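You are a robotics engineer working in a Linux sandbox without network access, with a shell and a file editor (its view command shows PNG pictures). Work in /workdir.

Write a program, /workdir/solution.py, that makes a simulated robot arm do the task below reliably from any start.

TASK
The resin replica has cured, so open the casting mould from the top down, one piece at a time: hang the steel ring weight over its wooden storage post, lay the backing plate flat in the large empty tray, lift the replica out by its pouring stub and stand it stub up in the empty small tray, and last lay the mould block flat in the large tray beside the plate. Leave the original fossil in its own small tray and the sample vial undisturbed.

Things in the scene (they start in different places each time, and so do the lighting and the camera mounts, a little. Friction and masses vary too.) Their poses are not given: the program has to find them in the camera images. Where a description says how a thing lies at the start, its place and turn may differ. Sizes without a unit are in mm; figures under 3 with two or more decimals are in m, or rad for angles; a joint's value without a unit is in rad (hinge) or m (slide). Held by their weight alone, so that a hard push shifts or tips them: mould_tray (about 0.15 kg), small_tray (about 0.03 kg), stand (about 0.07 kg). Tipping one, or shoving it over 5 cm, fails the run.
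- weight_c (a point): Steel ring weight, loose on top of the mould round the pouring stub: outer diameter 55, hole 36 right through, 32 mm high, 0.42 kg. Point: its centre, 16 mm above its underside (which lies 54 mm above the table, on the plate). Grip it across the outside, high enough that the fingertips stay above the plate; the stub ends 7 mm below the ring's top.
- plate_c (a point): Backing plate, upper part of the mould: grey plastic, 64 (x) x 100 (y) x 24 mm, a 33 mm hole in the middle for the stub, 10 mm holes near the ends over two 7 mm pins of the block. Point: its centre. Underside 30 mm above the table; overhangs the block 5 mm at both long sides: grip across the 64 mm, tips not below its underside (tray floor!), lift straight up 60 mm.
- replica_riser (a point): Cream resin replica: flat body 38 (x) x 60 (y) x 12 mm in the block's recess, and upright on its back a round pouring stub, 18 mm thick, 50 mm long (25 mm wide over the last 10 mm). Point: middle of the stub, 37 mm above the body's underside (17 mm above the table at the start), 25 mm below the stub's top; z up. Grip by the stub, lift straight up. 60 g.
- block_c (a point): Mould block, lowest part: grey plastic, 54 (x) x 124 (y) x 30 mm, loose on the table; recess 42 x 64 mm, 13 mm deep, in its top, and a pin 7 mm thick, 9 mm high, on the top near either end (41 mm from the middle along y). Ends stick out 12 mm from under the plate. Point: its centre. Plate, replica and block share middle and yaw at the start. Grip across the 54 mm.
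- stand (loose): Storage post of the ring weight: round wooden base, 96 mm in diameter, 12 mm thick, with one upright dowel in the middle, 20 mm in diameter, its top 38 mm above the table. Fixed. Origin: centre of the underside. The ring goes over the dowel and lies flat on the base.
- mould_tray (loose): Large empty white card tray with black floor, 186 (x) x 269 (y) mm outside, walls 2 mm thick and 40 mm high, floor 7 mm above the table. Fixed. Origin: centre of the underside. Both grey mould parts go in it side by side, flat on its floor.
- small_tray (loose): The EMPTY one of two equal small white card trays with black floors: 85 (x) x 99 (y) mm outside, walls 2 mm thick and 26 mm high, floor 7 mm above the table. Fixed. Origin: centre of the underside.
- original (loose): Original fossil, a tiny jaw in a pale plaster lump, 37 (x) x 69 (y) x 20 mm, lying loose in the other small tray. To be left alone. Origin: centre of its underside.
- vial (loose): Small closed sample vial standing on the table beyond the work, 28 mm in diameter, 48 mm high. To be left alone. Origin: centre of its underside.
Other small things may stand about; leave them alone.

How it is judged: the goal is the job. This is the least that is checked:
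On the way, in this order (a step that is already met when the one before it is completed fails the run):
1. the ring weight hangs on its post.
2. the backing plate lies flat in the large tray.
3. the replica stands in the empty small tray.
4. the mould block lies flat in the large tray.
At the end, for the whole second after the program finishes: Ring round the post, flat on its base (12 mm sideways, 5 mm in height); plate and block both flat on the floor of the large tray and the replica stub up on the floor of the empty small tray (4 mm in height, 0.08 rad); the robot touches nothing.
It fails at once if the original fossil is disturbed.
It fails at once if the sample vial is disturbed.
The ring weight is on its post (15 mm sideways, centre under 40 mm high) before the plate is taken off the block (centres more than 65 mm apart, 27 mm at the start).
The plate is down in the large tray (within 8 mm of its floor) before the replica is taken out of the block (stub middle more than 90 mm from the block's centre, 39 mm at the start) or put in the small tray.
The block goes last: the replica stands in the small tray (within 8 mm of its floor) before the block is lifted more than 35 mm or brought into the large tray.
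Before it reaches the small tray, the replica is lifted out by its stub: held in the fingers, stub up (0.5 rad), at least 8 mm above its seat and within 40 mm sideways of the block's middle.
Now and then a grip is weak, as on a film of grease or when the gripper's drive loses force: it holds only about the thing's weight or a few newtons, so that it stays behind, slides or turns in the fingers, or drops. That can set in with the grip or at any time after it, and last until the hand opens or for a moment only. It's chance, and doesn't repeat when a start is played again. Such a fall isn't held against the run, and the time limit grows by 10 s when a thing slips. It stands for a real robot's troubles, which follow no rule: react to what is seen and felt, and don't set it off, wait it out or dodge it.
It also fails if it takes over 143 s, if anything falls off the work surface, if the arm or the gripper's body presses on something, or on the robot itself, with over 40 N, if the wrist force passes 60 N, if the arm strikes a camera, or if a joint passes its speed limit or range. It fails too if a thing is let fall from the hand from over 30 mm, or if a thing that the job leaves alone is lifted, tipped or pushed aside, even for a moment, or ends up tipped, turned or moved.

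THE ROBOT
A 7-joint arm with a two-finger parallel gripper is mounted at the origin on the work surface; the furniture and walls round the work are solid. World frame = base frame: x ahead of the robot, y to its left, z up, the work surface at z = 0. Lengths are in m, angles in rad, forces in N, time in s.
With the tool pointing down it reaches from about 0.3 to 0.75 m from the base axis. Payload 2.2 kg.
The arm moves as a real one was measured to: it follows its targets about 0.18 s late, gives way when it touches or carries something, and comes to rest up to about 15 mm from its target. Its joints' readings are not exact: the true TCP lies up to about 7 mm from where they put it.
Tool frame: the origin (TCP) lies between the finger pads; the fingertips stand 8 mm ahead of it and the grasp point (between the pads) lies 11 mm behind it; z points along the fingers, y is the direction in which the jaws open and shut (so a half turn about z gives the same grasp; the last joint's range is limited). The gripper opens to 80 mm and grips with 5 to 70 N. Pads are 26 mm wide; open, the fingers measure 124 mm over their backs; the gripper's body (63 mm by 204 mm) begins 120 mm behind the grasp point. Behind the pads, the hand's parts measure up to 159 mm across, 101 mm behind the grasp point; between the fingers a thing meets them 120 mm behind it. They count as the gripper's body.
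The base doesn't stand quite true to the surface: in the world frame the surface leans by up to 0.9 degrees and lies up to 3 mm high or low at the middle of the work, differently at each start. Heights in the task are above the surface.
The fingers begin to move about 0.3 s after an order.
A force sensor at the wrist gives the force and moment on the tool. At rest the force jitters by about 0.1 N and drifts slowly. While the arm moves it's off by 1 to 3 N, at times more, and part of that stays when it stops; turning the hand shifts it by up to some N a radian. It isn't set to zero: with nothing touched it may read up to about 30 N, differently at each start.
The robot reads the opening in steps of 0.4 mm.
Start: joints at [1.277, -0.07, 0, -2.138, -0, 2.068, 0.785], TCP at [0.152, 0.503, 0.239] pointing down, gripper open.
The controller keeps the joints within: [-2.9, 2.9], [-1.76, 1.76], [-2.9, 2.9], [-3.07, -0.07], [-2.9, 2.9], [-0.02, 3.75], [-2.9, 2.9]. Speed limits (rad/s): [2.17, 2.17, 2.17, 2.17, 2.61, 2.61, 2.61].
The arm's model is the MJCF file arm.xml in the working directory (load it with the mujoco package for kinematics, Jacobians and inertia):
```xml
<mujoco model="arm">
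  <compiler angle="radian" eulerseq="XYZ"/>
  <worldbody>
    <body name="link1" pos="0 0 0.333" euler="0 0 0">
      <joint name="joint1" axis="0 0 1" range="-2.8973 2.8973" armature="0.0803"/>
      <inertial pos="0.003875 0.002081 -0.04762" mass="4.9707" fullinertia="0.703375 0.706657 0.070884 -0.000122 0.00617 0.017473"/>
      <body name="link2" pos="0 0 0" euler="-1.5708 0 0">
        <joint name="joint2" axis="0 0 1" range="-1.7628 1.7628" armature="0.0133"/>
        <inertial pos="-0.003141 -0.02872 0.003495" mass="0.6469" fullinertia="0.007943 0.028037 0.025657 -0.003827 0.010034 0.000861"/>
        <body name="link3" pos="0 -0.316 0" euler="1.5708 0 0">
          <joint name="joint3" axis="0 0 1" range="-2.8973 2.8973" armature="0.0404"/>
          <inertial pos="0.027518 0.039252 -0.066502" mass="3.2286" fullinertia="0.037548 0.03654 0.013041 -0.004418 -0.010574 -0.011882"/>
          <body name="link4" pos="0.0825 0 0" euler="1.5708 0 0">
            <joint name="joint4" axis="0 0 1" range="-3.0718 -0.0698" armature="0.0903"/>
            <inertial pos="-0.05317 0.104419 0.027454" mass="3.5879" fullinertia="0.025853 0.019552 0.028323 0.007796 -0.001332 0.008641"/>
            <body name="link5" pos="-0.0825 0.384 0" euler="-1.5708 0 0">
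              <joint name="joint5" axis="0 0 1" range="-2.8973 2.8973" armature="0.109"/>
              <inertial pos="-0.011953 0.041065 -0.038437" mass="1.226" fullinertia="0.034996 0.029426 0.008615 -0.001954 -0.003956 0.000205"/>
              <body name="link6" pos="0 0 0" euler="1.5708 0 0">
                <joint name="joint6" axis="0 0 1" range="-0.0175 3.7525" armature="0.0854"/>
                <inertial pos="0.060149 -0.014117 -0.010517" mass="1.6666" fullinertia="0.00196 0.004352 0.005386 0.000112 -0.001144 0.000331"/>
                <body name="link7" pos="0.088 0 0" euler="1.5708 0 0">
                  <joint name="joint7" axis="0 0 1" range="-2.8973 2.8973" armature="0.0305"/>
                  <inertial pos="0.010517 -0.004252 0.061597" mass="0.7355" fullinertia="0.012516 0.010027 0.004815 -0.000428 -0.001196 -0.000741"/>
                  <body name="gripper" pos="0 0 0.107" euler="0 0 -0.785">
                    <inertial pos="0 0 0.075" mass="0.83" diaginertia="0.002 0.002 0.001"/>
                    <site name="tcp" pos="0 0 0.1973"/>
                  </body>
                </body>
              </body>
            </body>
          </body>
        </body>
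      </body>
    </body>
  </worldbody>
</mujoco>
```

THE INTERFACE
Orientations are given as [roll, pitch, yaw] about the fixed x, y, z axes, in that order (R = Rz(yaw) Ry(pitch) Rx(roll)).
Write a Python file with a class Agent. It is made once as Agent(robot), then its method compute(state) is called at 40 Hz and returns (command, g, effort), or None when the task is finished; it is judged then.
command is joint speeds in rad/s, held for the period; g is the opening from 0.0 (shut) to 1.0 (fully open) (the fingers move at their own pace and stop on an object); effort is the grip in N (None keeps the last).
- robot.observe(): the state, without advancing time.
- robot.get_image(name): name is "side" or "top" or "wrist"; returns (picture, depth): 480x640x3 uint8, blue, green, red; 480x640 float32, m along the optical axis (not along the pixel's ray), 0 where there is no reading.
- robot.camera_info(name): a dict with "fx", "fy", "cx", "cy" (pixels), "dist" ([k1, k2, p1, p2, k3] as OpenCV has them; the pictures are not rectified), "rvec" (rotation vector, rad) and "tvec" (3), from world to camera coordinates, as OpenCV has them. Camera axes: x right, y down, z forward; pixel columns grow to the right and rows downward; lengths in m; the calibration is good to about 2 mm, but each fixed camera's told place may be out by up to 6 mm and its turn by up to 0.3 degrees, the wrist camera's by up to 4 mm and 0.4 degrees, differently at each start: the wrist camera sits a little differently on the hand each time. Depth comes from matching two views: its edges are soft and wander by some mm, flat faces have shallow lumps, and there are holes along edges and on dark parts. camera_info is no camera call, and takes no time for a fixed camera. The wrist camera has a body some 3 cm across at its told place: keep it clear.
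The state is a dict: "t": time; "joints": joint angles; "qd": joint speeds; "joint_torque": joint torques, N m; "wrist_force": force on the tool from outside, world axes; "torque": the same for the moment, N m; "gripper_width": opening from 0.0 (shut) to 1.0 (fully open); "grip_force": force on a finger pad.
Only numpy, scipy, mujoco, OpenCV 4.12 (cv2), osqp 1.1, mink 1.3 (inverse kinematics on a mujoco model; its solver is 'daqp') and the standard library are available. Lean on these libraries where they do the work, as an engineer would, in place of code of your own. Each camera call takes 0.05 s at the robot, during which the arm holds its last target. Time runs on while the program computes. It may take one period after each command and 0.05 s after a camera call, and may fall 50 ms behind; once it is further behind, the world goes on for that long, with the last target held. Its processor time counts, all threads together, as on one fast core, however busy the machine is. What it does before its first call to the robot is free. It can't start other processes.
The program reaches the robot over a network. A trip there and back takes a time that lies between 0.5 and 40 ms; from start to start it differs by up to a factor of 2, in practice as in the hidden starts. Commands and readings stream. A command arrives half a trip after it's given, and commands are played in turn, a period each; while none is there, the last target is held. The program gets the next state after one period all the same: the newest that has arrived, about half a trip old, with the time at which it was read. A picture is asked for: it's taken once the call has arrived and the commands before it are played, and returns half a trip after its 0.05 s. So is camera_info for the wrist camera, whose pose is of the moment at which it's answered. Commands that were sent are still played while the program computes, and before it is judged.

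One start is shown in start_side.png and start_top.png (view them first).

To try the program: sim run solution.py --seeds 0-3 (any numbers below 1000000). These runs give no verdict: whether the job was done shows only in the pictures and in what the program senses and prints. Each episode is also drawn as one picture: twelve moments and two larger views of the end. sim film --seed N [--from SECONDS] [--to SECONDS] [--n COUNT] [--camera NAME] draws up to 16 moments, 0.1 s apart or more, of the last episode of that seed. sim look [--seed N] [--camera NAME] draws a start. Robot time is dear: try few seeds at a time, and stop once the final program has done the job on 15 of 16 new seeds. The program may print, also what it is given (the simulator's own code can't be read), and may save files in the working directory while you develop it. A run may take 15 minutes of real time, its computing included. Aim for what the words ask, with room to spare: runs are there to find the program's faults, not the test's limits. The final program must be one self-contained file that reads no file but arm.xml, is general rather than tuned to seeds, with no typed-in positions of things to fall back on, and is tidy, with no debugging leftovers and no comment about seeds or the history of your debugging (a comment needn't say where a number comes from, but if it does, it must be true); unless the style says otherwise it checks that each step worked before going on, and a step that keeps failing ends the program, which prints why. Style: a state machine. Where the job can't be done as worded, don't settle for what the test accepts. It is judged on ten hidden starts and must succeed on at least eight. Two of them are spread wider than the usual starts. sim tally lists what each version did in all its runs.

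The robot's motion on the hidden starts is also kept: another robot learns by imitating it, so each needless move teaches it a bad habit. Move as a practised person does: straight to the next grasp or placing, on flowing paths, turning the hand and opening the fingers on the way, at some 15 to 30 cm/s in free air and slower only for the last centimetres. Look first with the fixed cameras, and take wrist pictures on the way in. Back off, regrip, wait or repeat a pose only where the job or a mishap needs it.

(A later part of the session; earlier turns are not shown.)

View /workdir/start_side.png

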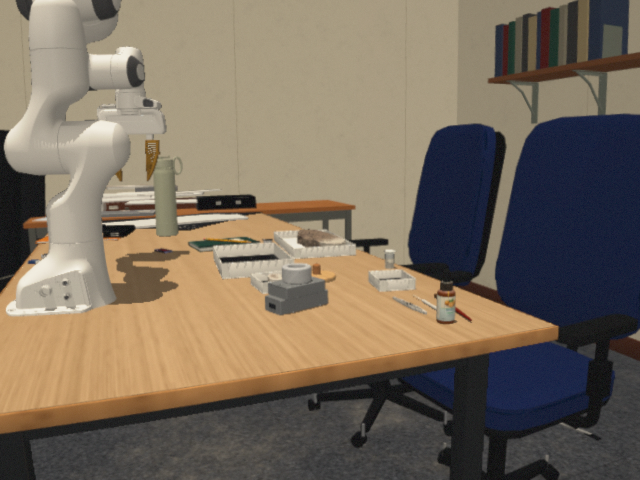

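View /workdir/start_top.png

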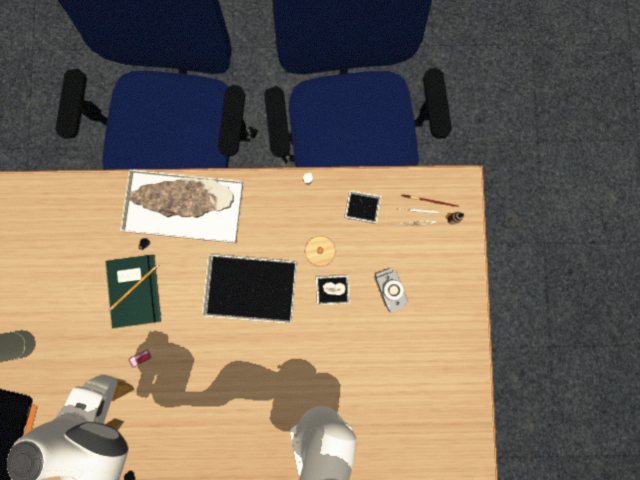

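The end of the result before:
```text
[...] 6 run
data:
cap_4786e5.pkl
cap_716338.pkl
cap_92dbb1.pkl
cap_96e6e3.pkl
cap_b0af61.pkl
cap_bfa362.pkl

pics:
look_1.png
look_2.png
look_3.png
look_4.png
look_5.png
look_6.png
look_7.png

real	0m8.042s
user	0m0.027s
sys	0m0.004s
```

```bash
cd /workdir; i=1; for h in 96e6e3 716338 b0af61 4786e5 bfa362 92dbb1; do mv data/cap_$h.pkl data/cap_$i.pkl; i=$((i+1)); done
cat > u.py <<'E'
import pickle,numpy as np,cv2,mujoco
def load(i): return pickle.load(open(f'/workdir/data/cap_{i}.pkl','rb'))
def K(c): return np.array([[c['fx'],0,c['cx']],[0,c['fy'],c['cy']],[0,0,1]])
def cloud(dep,c):
    u,v=np.meshgrid(np.arange(640.),np.arange(480.))
    n=cv2.undistortPoints(np.stack([u,v],-1).reshape(-1,1,2),K(c),c['dist']).reshape(480,640,2)
    P=np.dstack([n*dep[...,None],dep])
    R=cv2.Rodrigues(c['rvec'])[0]
    return (P-c['tvec'])@R
m=mujoco.MjModel.from_xml_path('/workdir/arm.xml');md=mujoco.MjData(m)
def fk(q):
    md.qpos[:]=q;mujoco.mj_kinematics(m,md);return md.site_xpos[0].copy(),md.site_xmat[0].reshape(3,3).copy()
E
python -c "
from u import *
np.set_printoptions(precision=4,suppress=True)
out=[]
for i in (1,4,6):
    d=load(i)
    for n in('top','side','wrist'):
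        c=d[n][2];R=cv2.Rodrigues(c['rvec'])[0];print(n,-R.T@c['tvec'])
    p,Rt=fk(d['st']['joints']);print(p,Rt); print('cam in tool',Rt.T@(-R.T@c['tvec']-p),Rt.T@R.T)
    im,dep,c=d['top'];P=cloud(dep,c)
    z=cv2.applyColorMap(np.clip((P[...,2]+.015)/.11*255,0,255).astype('u1'),cv2.COLORMAP_TURBO);z[dep==0]=0
    out.append(np.hstack([cv2.resize(a[140:380,130:510],None,fx=2.2,fy=2.2,interpolation=0) for a in(im,z)]))
cv2.imwrite('m.png',np.vstack(out))
im,dep,c=load(1)['wrist'];P=cloud(dep,c)
z=cv2.applyColorMap(np.clip((P[...,2]+.015)/.11*255,0,255).astype('u1'),cv2.COLORMAP_TURBO);z[dep==0]=0
z2=cv2.applyColorMap(np.clip(dep/.4*255,0,255).astype('u1'),cv2.COLORMAP_TURBO);z2[dep==0]=0
cv2.imwrite('m2.png',np.vstack([np.hstack([im,z]),np.hstack([z2,load(4)['wrist'][0]])]))
"
```

View /workdir/m.png

View /workdir/m2.png

```text
top [0.4628 0.0105 1.3788]
side [ 0.0762 -1.2081  0.3148]
wrist [0.1942 0.5768 0.4182]
[0.1521 0.5028 0.2399] [[ 0.2896  0.9572  0.0004]
 [ 0.9572 -0.2896  0.0014]
 [ 0.0015 -0.     -1.    ]]
cam in tool [ 0.0832  0.0189 -0.1782] [[ 0.     -0.96   -0.2799]
 [ 1.     -0.0002  0.0009]
 [-0.0009 -0.2799  0.96  ]]
top [0.46   0.0113 1.3782]
side [ 0.0641 -1.2062  0.3191]
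wrist [0.1942 0.5768 0.4182]
[0.1521 0.5028 0.2399] [[ 0.2896  0.9572  0.0004]
 [ 0.9572 -0.2896  0.0014]
 [ 0.0015 -0.     -1.    ]]
cam in tool [ 0.0832  0.0189 -0.1782] [[ 0.     -0.96   -0.2799]
 [ 1.     -0.0002  0.0009]
 [-0.0009 -0.2799  0.96  ]]
top [ 0.4451 -0.0146  1.4089]
side [ 0.061  -1.2192  0.3136]
wrist [0.1942 0.5768 0.4182]
[0.1521 0.5028 0.2399] [[ 0.2896  0.9572  0.0004]
 [ 0.9572 -0.2896  0.0014]
 [ 0.0015 -0.     -1.    ]]
cam in tool [ 0.0832  0.0189 -0.1782] [[ 0.     -0.96   -0.2799]
 [ 1.     -0.0002  0.0009]
 [-0.0009 -0.2799  0.96  ]]
```

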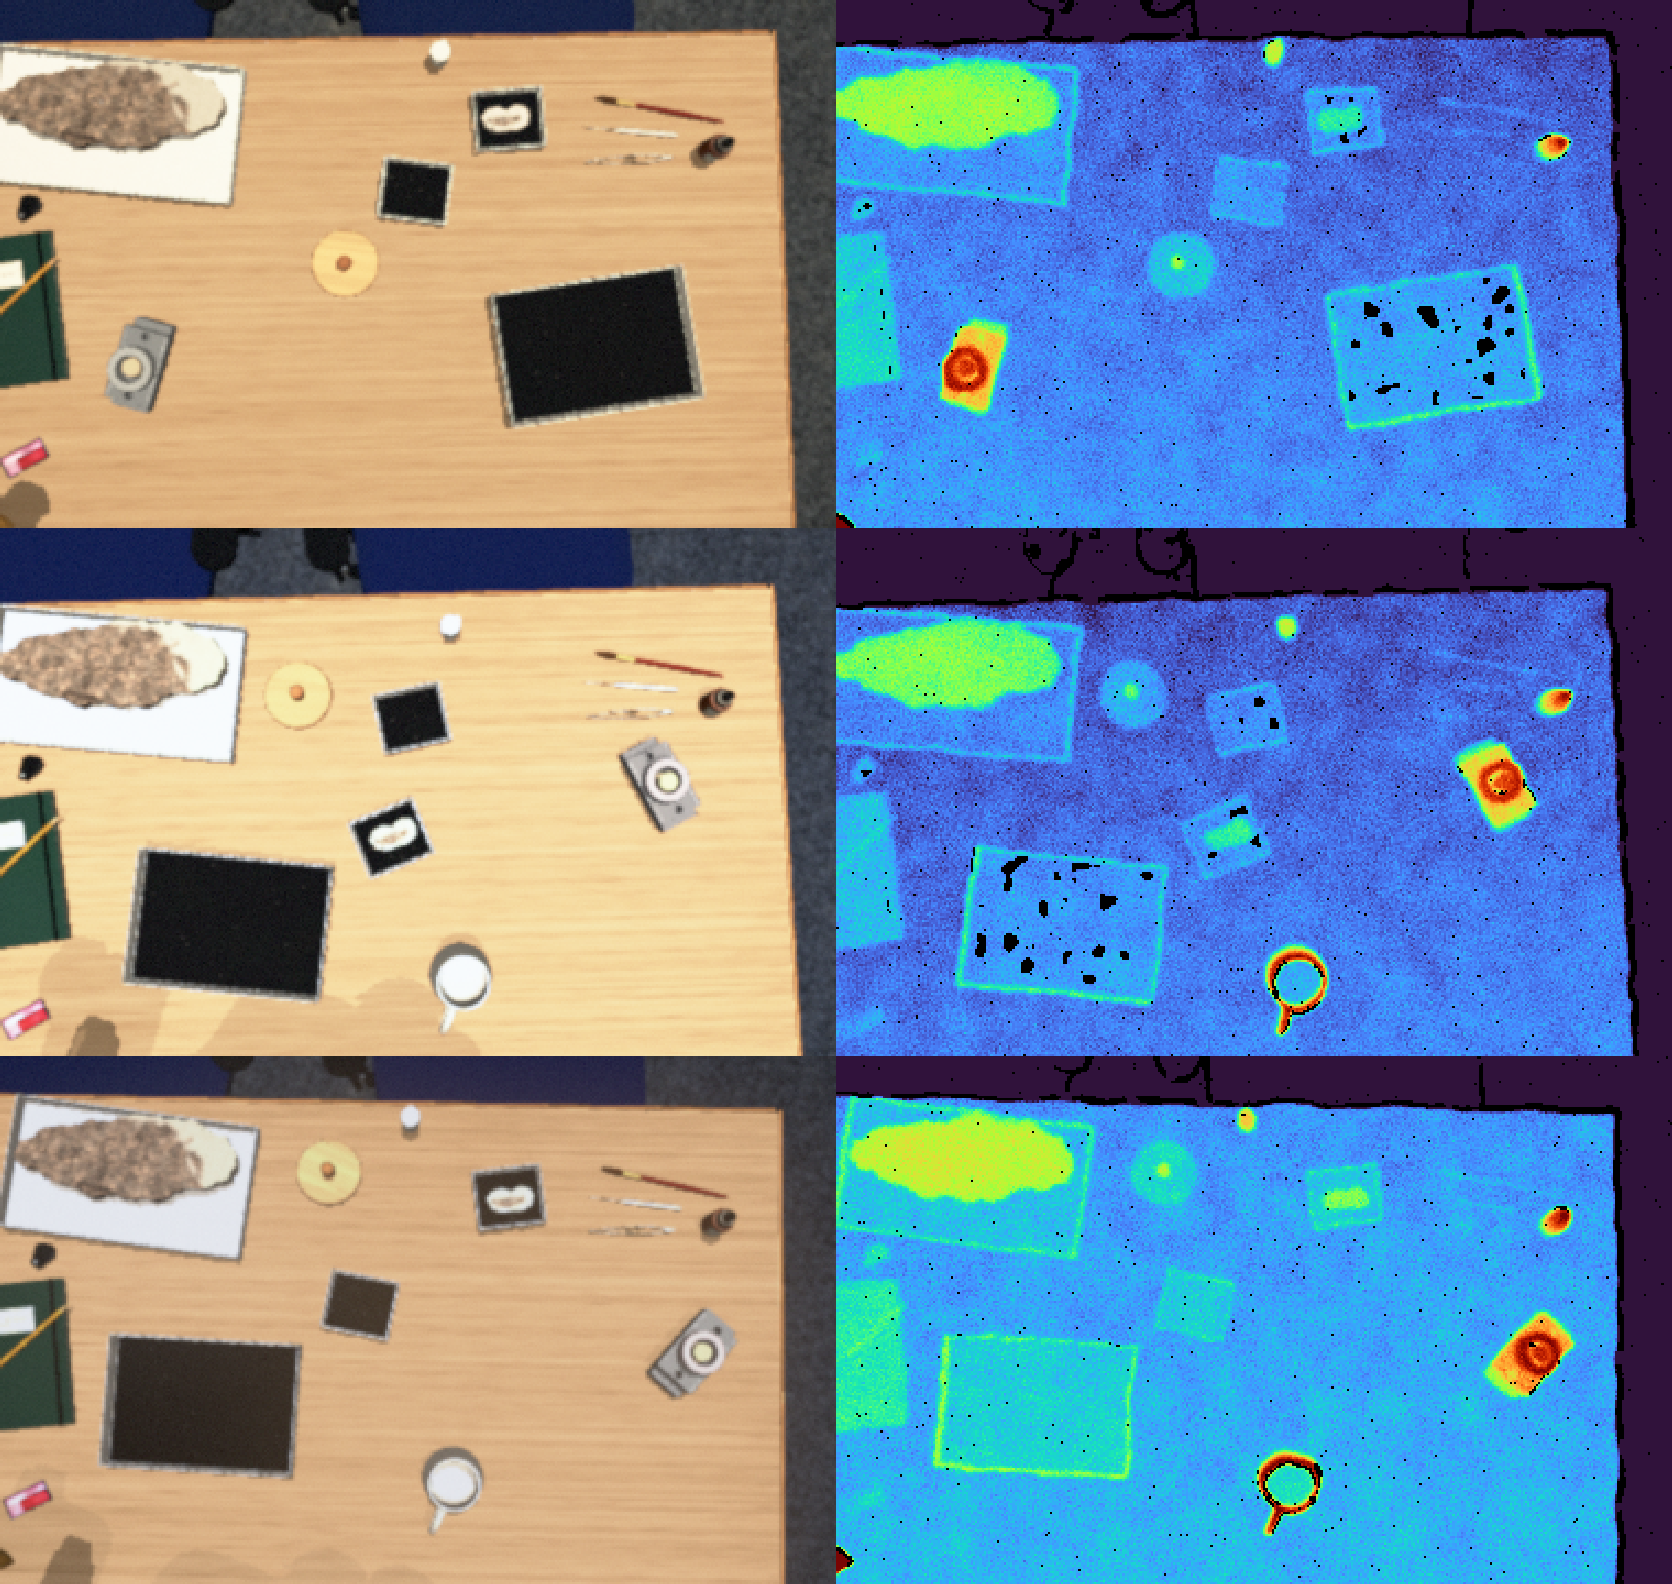

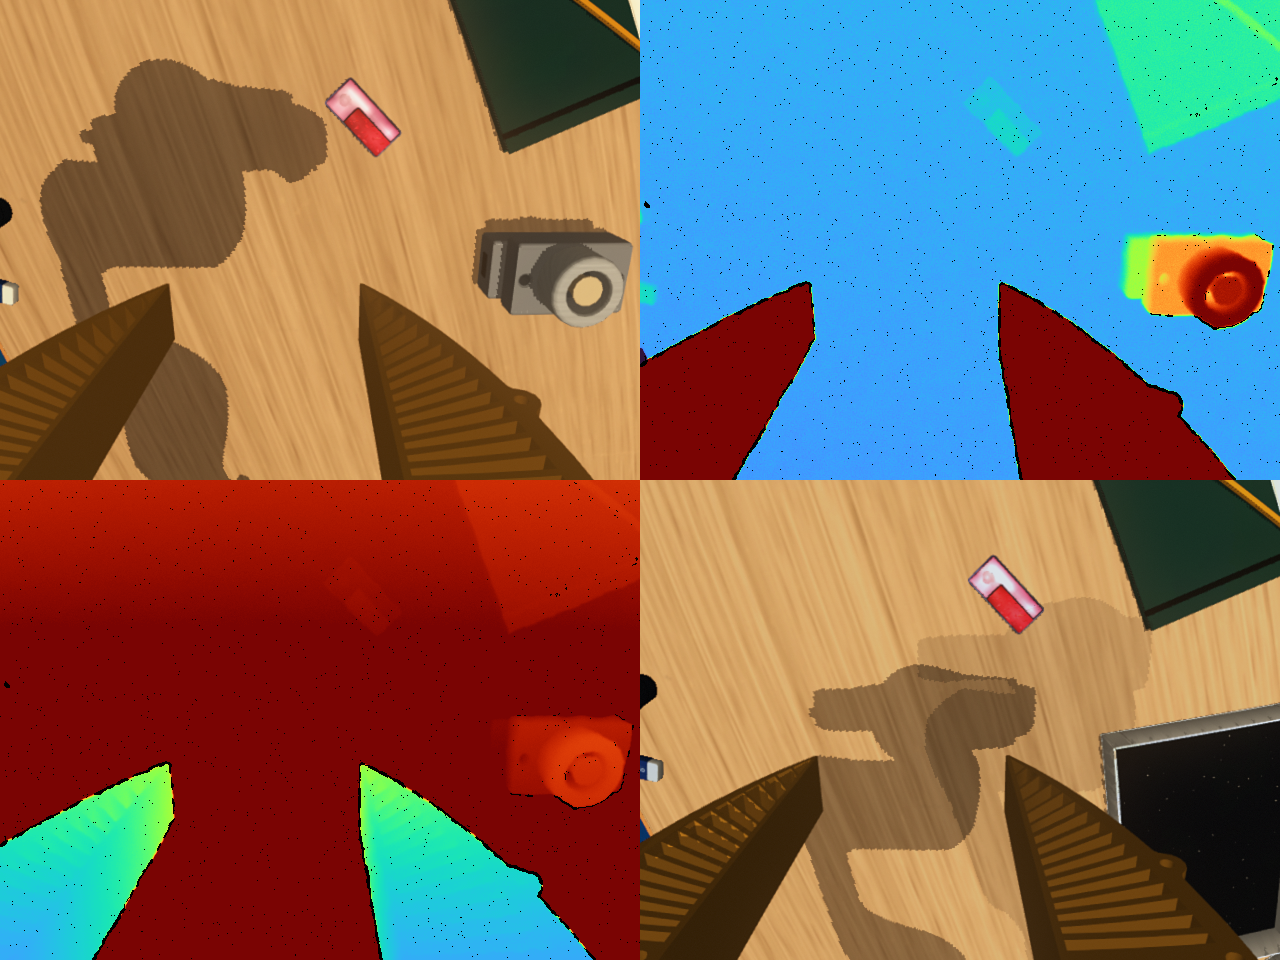

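```bash
cd /workdir; python -c "import matplotlib; print(matplotlib.__version__)"; cat > f.py <<'E'
from u import *
np.set_printoptions(precision=2,suppress=True)
out=[]
for i in range(1,7):
    d=load(i);im,dep,c=d['wrist'];P=cloud(dep,c)
    p,Rt=fk(d['st']['joints'])
    ok=(dep>0)&(dep<.25)
    ok=cv2.erode(ok.astype('u1'),np.ones((3,3)))>0
    T=((P-p)@Rt)[ok]*1000
    for s in(-1,1):
        F=T[T[:,1]*s>0]
        r=[]
        for z in(-80,-60,-40,-20,-10,0):
            S=F[abs(F[:,2]-z)<2]
            if len(S): r.append([z,*np.percentile(S[:,0],[2,98]),*np.percentile(S[:,1]*s,[3,98])])
        if i<3: print(np.array(r))
        print(i,s,'tip',np.percentile(F[:,2],99.9))
    ims=[]
    for a,b in((1,2),(0,2),(1,0)):
        I=np.zeros((480,560,3),'u1');u=(T[:,a]*3.5+280).astype(int).clip(0,559);v=(T[:,b]*3.5+(400 if b==2 else 240)).astype(int).clip(0,479)
        I[v,u]=im[ok]*1.0+60;I[400 if b==2 else 240,:]=80;I[:,280]=80;ims.append(I)
    if i<3: out.append(np.hstack(ims))
    # table plane
    A=P[(dep>.3)&(abs(P[...,2])<.012)];co=np.linalg.lstsq(np.c_[A[:,:2]-[.15,.5],np.ones(len(A))],A[:,2],rcond=None)[0]
    P2=cloud(d['top'][1],d['top'][2]);A=P2[(abs(P2[...,2])<.015)&(P2[...,0]>.1)]
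    for k in range(4):
        X=np.c_[A[:,:2]-[.15,.5],np.ones(len(A))];c2=np.linalg.lstsq(X,A[:,2],rcond=None)[0];r=A[:,2]-X@c2;A=A[abs(r)<2*r.std()]
    print('plane wrist',co*1000,'top',c2*1000,r.std()*1000)
cv2.imwrite('m.png',np.vstack(out))
E
python f.py
```

View /workdir/m.png

```text
[[-80.   -12.38  11.29  43.18  62.29]
 [-60.   -11.63  11.28  43.22  72.51]
 [-40.   -13.05  11.19  43.29  65.79]
 [-20.   -12.75  11.06  43.63  57.46]
 [-10.   -13.5   11.15  43.47  52.86]
 [  0.   -12.12  10.84  43.51  48.14]]
1 -1 tip 6.608132355997491
[[-80.    -5.82  11.9   35.94  73.45]
 [-60.    -7.82  11.63  35.83  65.33]
 [-40.    -7.19  11.48  35.8   58.87]
 [-20.    -7.16  11.17  35.97  50.72]
 [-10.    -6.54  10.92  36.17  45.36]
 [  0.     3.56  11.    36.51  40.29]]
1 1 tip -0.04775040167244398
plane wrist [4.13 5.44 9.65] top [-13.49   2.6    7.28] 2.8868257103556743
[[-80.   -11.5   10.26  40.47  64.55]
 [-60.   -13.9    9.98  40.4   69.91]
 [-40.   -13.32   9.78  40.42  63.81]
 [-20.   -13.62   9.69  40.19  56.09]
 [-10.   -13.52   9.62  40.05  51.12]
 [  0.   -14.17   9.9   40.15  47.02]]
2 -1 tip 6.42370469411236
[[-80.    -6.87  10.05  39.12  76.59]
 [-60.   -11.19   9.8   39.3   69.71]
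 [-40.   -11.44   9.82  39.19  62.17]
 [-20.   -13.28   9.53  39.49  54.27]
 [-10.   -10.82   9.2   39.44  49.43]
 [  0.   -13.27   9.21  39.63  50.48]]
2 1 tip 4.272555088760188
plane wrist [23.92 16.86  6.37] top [ 4.16 11.58  6.53] 2.6946375133314935
3 -1 tip 5.646526869875086
3 1 tip 0.5990063053258038
plane wrist [30.01 11.14 -0.76] top [13.19  0.55 -4.05] 2.963011859691675
4 -1 tip 6.931531980135932
4 1 tip 4.630413112917136
plane wrist [9.7  1.92 4.97] top [-11.29  -2.12   2.36] 2.9657977157241167
5 -1 tip 6.567994331546196
5 1 tip 2.6513611458344664
plane wrist [18.62 20.07  7.58] top [-0.67 12.03  0.55] 2.951098465098193
6 -1 tip 1.4618577899970142
6 1 tip 0.7616758886226767
plane wrist [ 2.36  3.48 12.14] top [-7.54  0.04 11.62] 2.5049597123461687
Traceback (most recent call last):
  File "<string>", line 1, in <module>
    import matplotlib; print(matplotlib.__version__)
    ^^^^^^^^^^^^^^^^^
ModuleNotFoundError: No module named 'matplotlib'
```

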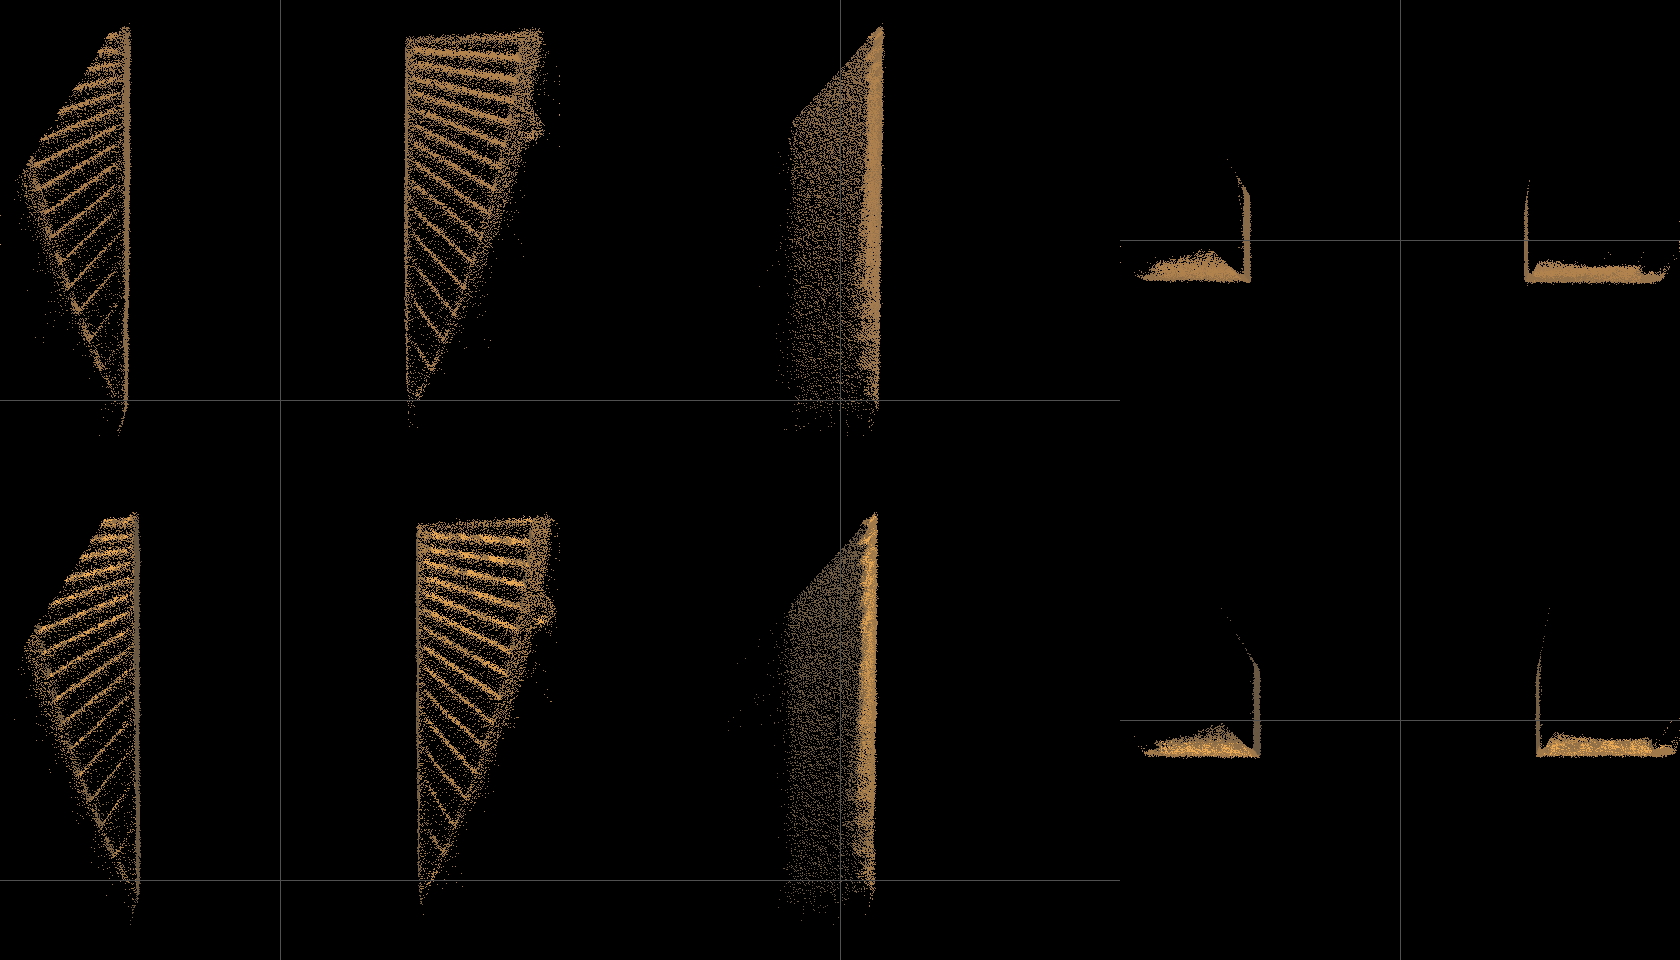

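```bash
cd /workdir; cat > ex.py <<'E'
import pickle,time,numpy as np,cv2,mujoco,mink,hashlib
DT=.025
def K(c): return np.array([[c['fx'],0,c['cx']],[0,c['fy'],c['cy']],[0,0,1]])
def cloud(dep,c):
    u,v=np.meshgrid(np.arange(640.),np.arange(480.))
    n=cv2.undistortPoints(np.stack([u,v],-1).reshape(-1,1,2),K(c),c['dist']).reshape(480,640,2)
    return (np.dstack([n*dep[...,None],dep])-c['tvec'])@cv2.Rodrigues(c['rvec'])[0]
class Agent:
    def __init__(s,robot):
        s.r=robot;s.m=mujoco.MjModel.from_xml_path('arm.xml');s.c=mink.Configuration(s.m)
        s.ft=mink.FrameTask('tcp','site',1,.3,lm_damping=1e-4);s.pt=mink.PostureTask(s.m,[0,0,.02,0,0,0,0])
        s.g=s.run();s.log=[];s.pics=[];s.w=1.
    def pic(s,tag):
        a=s.r.observe();im,dep=s.r.get_image('wrist');b=s.r.observe()
        c=s.r.camera_info('wrist') if tag=='rest' else None
        s.pics.append(dict(tag=tag,im=im,dep=dep,c=c,a=a,b=b,k=len(s.log)))
    def go(s,x,T,pics=(),rest=1.):
        x0=s.x.copy();n=int(T/DT)
        for i in range(n+int(rest/DT)):
            u=min(1,(i+1)/n);s.x=x0+(np.array(x)-x0)*u**3*(10-15*u+6*u*u)
            if i in [int(p*n) for p in pics]: s.pic('move')
            yield
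        s.pic('rest')
    def run(s):
        s.c.update(s.st['joints']);s.pt.set_target(s.st['joints']);s.x=np.r_[s.c.data.site_xpos[0],1.277]
        im,dep=s.r.get_image('top');c=s.r.camera_info('top');s.top=(im,dep,c);P=cloud(dep,c)
        s.pic('rest')
        m=(P[...,2]>.045)&(P[...,2]<.11)&(P[...,0]>.25)&(P[...,0]<.7)&(abs(P[...,1])<.5)&(im.max(2)-im.min(2)<35)
        n,l,st,_=cv2.connectedComponentsWithStats(cv2.morphologyEx(m.astype('u1'),cv2.MORPH_OPEN,np.ones((5,5))))
        k=1+np.argmax(st[1:,4]);p=P[l==k][:,:2];ce=p.mean(0);v=np.linalg.eigh(np.cov(p.T))[1][:,1];yaw=np.arctan(v[1]/v[0])
        print(ce,yaw)
        yield from s.go([*ce,.2,yaw],2.5,(.5,.75))
        yield from s.go([*ce,.125,yaw],1,(.5,))
        yield from s.go([ce[0]+.004,ce[1],.125,yaw],.5)
        yield from s.go([ce[0]+.004,ce[1]+.004,.125,yaw],.5)
        s.w=.5
        yield from s.go([*ce,.125,yaw],.5)
        s.w=1
        yield from s.go([*ce,.2,yaw+1.],1.2)
        yield from s.go([.55,0,.2,0],2.,(.5,))
        yield from s.go([.45,-.2,.2,0],1.5,(.5,))
    def compute(s,st):
        s.st=st
        try: next(s.g)
        except StopIteration:
            h=hashlib.md5(repr(s.top[2]['tvec']).encode()).hexdigest()[:6]
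            pickle.dump((s.log,s.pics,s.top),open(f'/workdir/data/ex_{h}.pkl','wb'));print(h);return None
        R=mink.SO3.from_rpy_radians(np.pi,0,s.x[3]);s.ft.set_target(mink.SE3.from_rotation_and_translation(R,s.x[:3]))
        t0=time.process_time()
        v=mink.solve_ik(s.c,[s.ft,s.pt],DT,'daqp',1e-6);s.c.integrate_inplace(v,DT)
        s.log.append(dict(st=st,q=s.c.q.copy(),x=s.x.copy(),w=s.w,cpu=time.process_time()-t0))
        return v,s.w,30
E
sim run ex.py --seeds 1-2; ls pics data
```

```text
seed 1: ran (20.02 s, 0.12 s of it while the program computed)
  peaks (forces smoothed over 0.04 s; joint_speed as a share of its limit): {'wrist_N': 1.79, 'joint_speed': 0.56}
  printed:
    [0.34945712 0.38245628] -0.25407579172426714
    96e6e3
seed 2: ran (19.85 s, 0.05 s of it while the program computed)
  peaks (forces smoothed over 0.04 s; joint_speed as a share of its limit): {'wrist_N': 2.5, 'joint_speed': 0.67}
  printed:
    [ 0.54793455 -0.17713429] 0.6403110702375236
    716338
seed 1 drawn, picture: /workdir/pics/film_8_1.png
seed 2 drawn, picture: /workdir/pics/film_8_2.png
2 run
data:
cap_1.pkl
cap_2.pkl
cap_3.pkl
cap_4.pkl
cap_5.pkl
cap_6.pkl
ex_716338.pkl
ex_96e6e3.pkl

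pics:
film_8_1.png
film_8_2.png
look_1.png
look_2.png
look_3.png
look_4.png
look_5.png
look_6.png
look_7.png
```

```bash
cd /workdir; cat >> u.py <<'E'
def plot(series,w=1500,h=260):
    """series: list of (title,t,Y[n,k])"""
    out=[];col=[(0,0,220),(0,150,0),(220,0,0),(0,150,200),(200,0,200),(150,150,0),(0,0,0)]
    for ti,t,Y in series:
        t=np.asarray(t);Y=np.asarray(Y,float).reshape(len(t),-1);I=np.full((h,w,3),255,'u1');lo,hi=np.nanmin(Y),np.nanmax(Y)+1e-9
        X=(t-t[0])/(t[-1]-t[0])*(w-60)+55;f=lambda y:(h-15)-(y-lo)/(hi-lo)*(h-30)
        for s in range(int(t[0])+1,int(t[-1])+1):
            x=int((s-t[0])/(t[-1]-t[0])*(w-60)+55);cv2.line(I,(x,0),(x,h),(225,)*3);cv2.putText(I,str(s),(x,h-2),0,.35,(0,0,0))
        for y in list(np.linspace(lo,hi,5))+[0]:
            cv2.line(I,(55,int(f(y))),(w,int(f(y))),(215 if y else 120,)*3);cv2.putText(I,'%.3g'%y,(0,int(f(y))),0,.4,(0,0,0))
        for k in range(Y.shape[1]): cv2.polylines(I,[np.c_[X,f(Y[:,k])].astype(np.int32)],False,col[k%7],1,cv2.LINE_AA)
        cv2.putText(I,ti,(70,14),0,.5,(0,0,0));out.append(I)
    return np.vstack(out)
E
cat > a.py <<'E'
from u import *
np.set_printoptions(precision=3,suppress=True,linewidth=150)
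S=[];ims=[]
for h in('96e6e3','716338'):
    log,pics,top=pickle.load(open(f'data/ex_{h}.pkl','rb'))
    t=np.array([l['st']['t'] for l in log]);q=np.array([l['st']['joints'] for l in log]);qc=np.array([l['q'] for l in log])
    p=np.array([fk(a)[0] for a in q]);x=np.array([l['x'] for l in log])
    e=(q[7:]-qc[:-7])*1000
    S+=[('cart err vs 7 delayed',t[7:],(p[7:]-x[:-7,:3])*1000),('joint err',t[7:],e),('F',t,[l['st']['wrist_force']-log[0]['st']['wrist_force'] for l in log])]
    print('cpu',np.mean([l['cpu'] for l in log]))
    for c in pics:
        print(c['tag'],c['k'],c['a']['t'],c['b']['t'],log[min(c['k'],len(log)-1)]['st']['t'],log[min(c['k']+1,len(log)-1)]['st']['t'])
        if c['c']:
            R=cv2.Rodrigues(c['c']['rvec'])[0];pp,Rt=fk(c['b']['joints']);print('   ',Rt.T@(-R.T@c['c']['tvec']-pp)*1000)
    ims.append(np.hstack([pics[i]['im'] for i in(2,3,5)]))
    print([ (round(l['st']['t'],3),l['w'],round(l['st']['gripper_width'],2)) for l in log if l['w']<1][:40:2])
cv2.imwrite('m.png',plot(S));cv2.imwrite('m2.png',np.vstack(ims))
E
python a.py
```

View /workdir/m.png

View /workdir/m2.png

```text
cpu 0.00010504005657708537
rest 0 0.1083 0.1583 0.0 0.1917
    [  83.21    18.859 -178.181]
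move 50 1.4167 1.475 1.4167 1.5
move 75 2.1 2.1583 2.1 2.1833
rest 140 3.7833 3.85 3.7833 3.875
    [  83.214   18.858 -178.18 ]
move 160 4.35 4.4167 4.35 4.4417
rest 220 5.9167 5.975 5.9167 6.0083
    [  83.215   18.859 -178.18 ]
rest 280 7.4833 7.55 7.4833 7.575
    [  83.215   18.86  -178.182]
rest 340 9.05 9.1167 9.05 9.1417
    [  83.212   18.857 -178.179]
rest 400 10.6167 10.675 10.6167 10.7
    [  83.212   18.857 -178.181]
rest 487 12.85 12.9083 12.85 12.9417
    [  83.211   18.859 -178.181]
move 527 13.9167 13.975 13.9167 14.0
rest 607 15.975 16.0333 15.975 16.0583
    [  83.211   18.859 -178.179]
move 637 16.7833 16.8417 16.7833 16.8667
rest 707 18.5917 18.6583 18.5667 18.5667
    [  83.211   18.858 -178.181]
[(9.05, 0.5, 1.0), (9.167, 0.5, 1.0), (9.217, 0.5, 1.0), (9.267, 0.5, 1.0), (9.317, 0.5, 1.0), (9.367, 0.5, 1.0), (9.417, 0.5, 1.0), (9.467, 0.5, 0.98), (9.517, 0.5, 0.93), (9.567, 0.5, 0.87), (9.617, 0.5, 0.82), (9.667, 0.5, 0.75), (9.717, 0.5, 0.69), (9.767, 0.5, 0.63), (9.817, 0.5, 0.57), (9.867, 0.5, 0.52), (9.917, 0.5, 0.51), (9.967, 0.5, 0.5), (10.017, 0.5, 0.5), (10.067, 0.5, 0.5)]
cpu 0.00011854271570014095
rest 0 0.1 0.1583 0.0 0.1833
    [  83.205   18.867 -178.188]
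move 50 1.4083 1.4583 1.4083 1.4833
move 75 2.0833 2.1417 2.0833 2.1667
rest 140 3.7667 3.8167 3.7667 3.85
    [  83.204   18.865 -178.192]
move 160 4.325 4.375 4.325 4.4
rest 220 5.875 5.925 5.875 5.9583
    [  83.205   18.862 -178.186]
rest 280 7.4333 7.4833 7.4333 7.5083
    [  83.204   18.863 -178.188]
rest 340 8.9833 9.0417 8.9833 9.0667
    [  83.206   18.862 -178.189]
rest 400 10.5417 10.5917 10.5417 10.625
    [  83.204   18.864 -178.191]
rest 487 12.775 12.825 12.775 12.85
    [  83.202   18.861 -178.186]
move 527 13.825 13.8833 13.825 13.9083
rest 607 15.8833 15.9333 15.8833 15.9667
    [  83.205   18.865 -178.189]
move 637 16.6917 16.7417 16.6917 16.7667
rest 707 18.4917 18.5417 18.4667 18.4667
    [  83.204   18.867 -178.19 ]
[(8.983, 0.5, 1.0), (9.092, 0.5, 1.0), (9.142, 0.5, 1.0), (9.192, 0.5, 1.0), (9.242, 0.5, 1.0), (9.292, 0.5, 1.0), (9.342, 0.5, 1.0), (9.392, 0.5, 0.97), (9.442, 0.5, 0.92), (9.492, 0.5, 0.86), (9.542, 0.5, 0.81), (9.592, 0.5, 0.74), (9.642, 0.5, 0.68), (9.692, 0.5, 0.62), (9.742, 0.5, 0.56), (9.792, 0.5, 0.52), (9.842, 0.5, 0.51), (9.892, 0.5, 0.5), (9.942, 0.5, 0.5), (9.992, 0.5, 0.5)]
```

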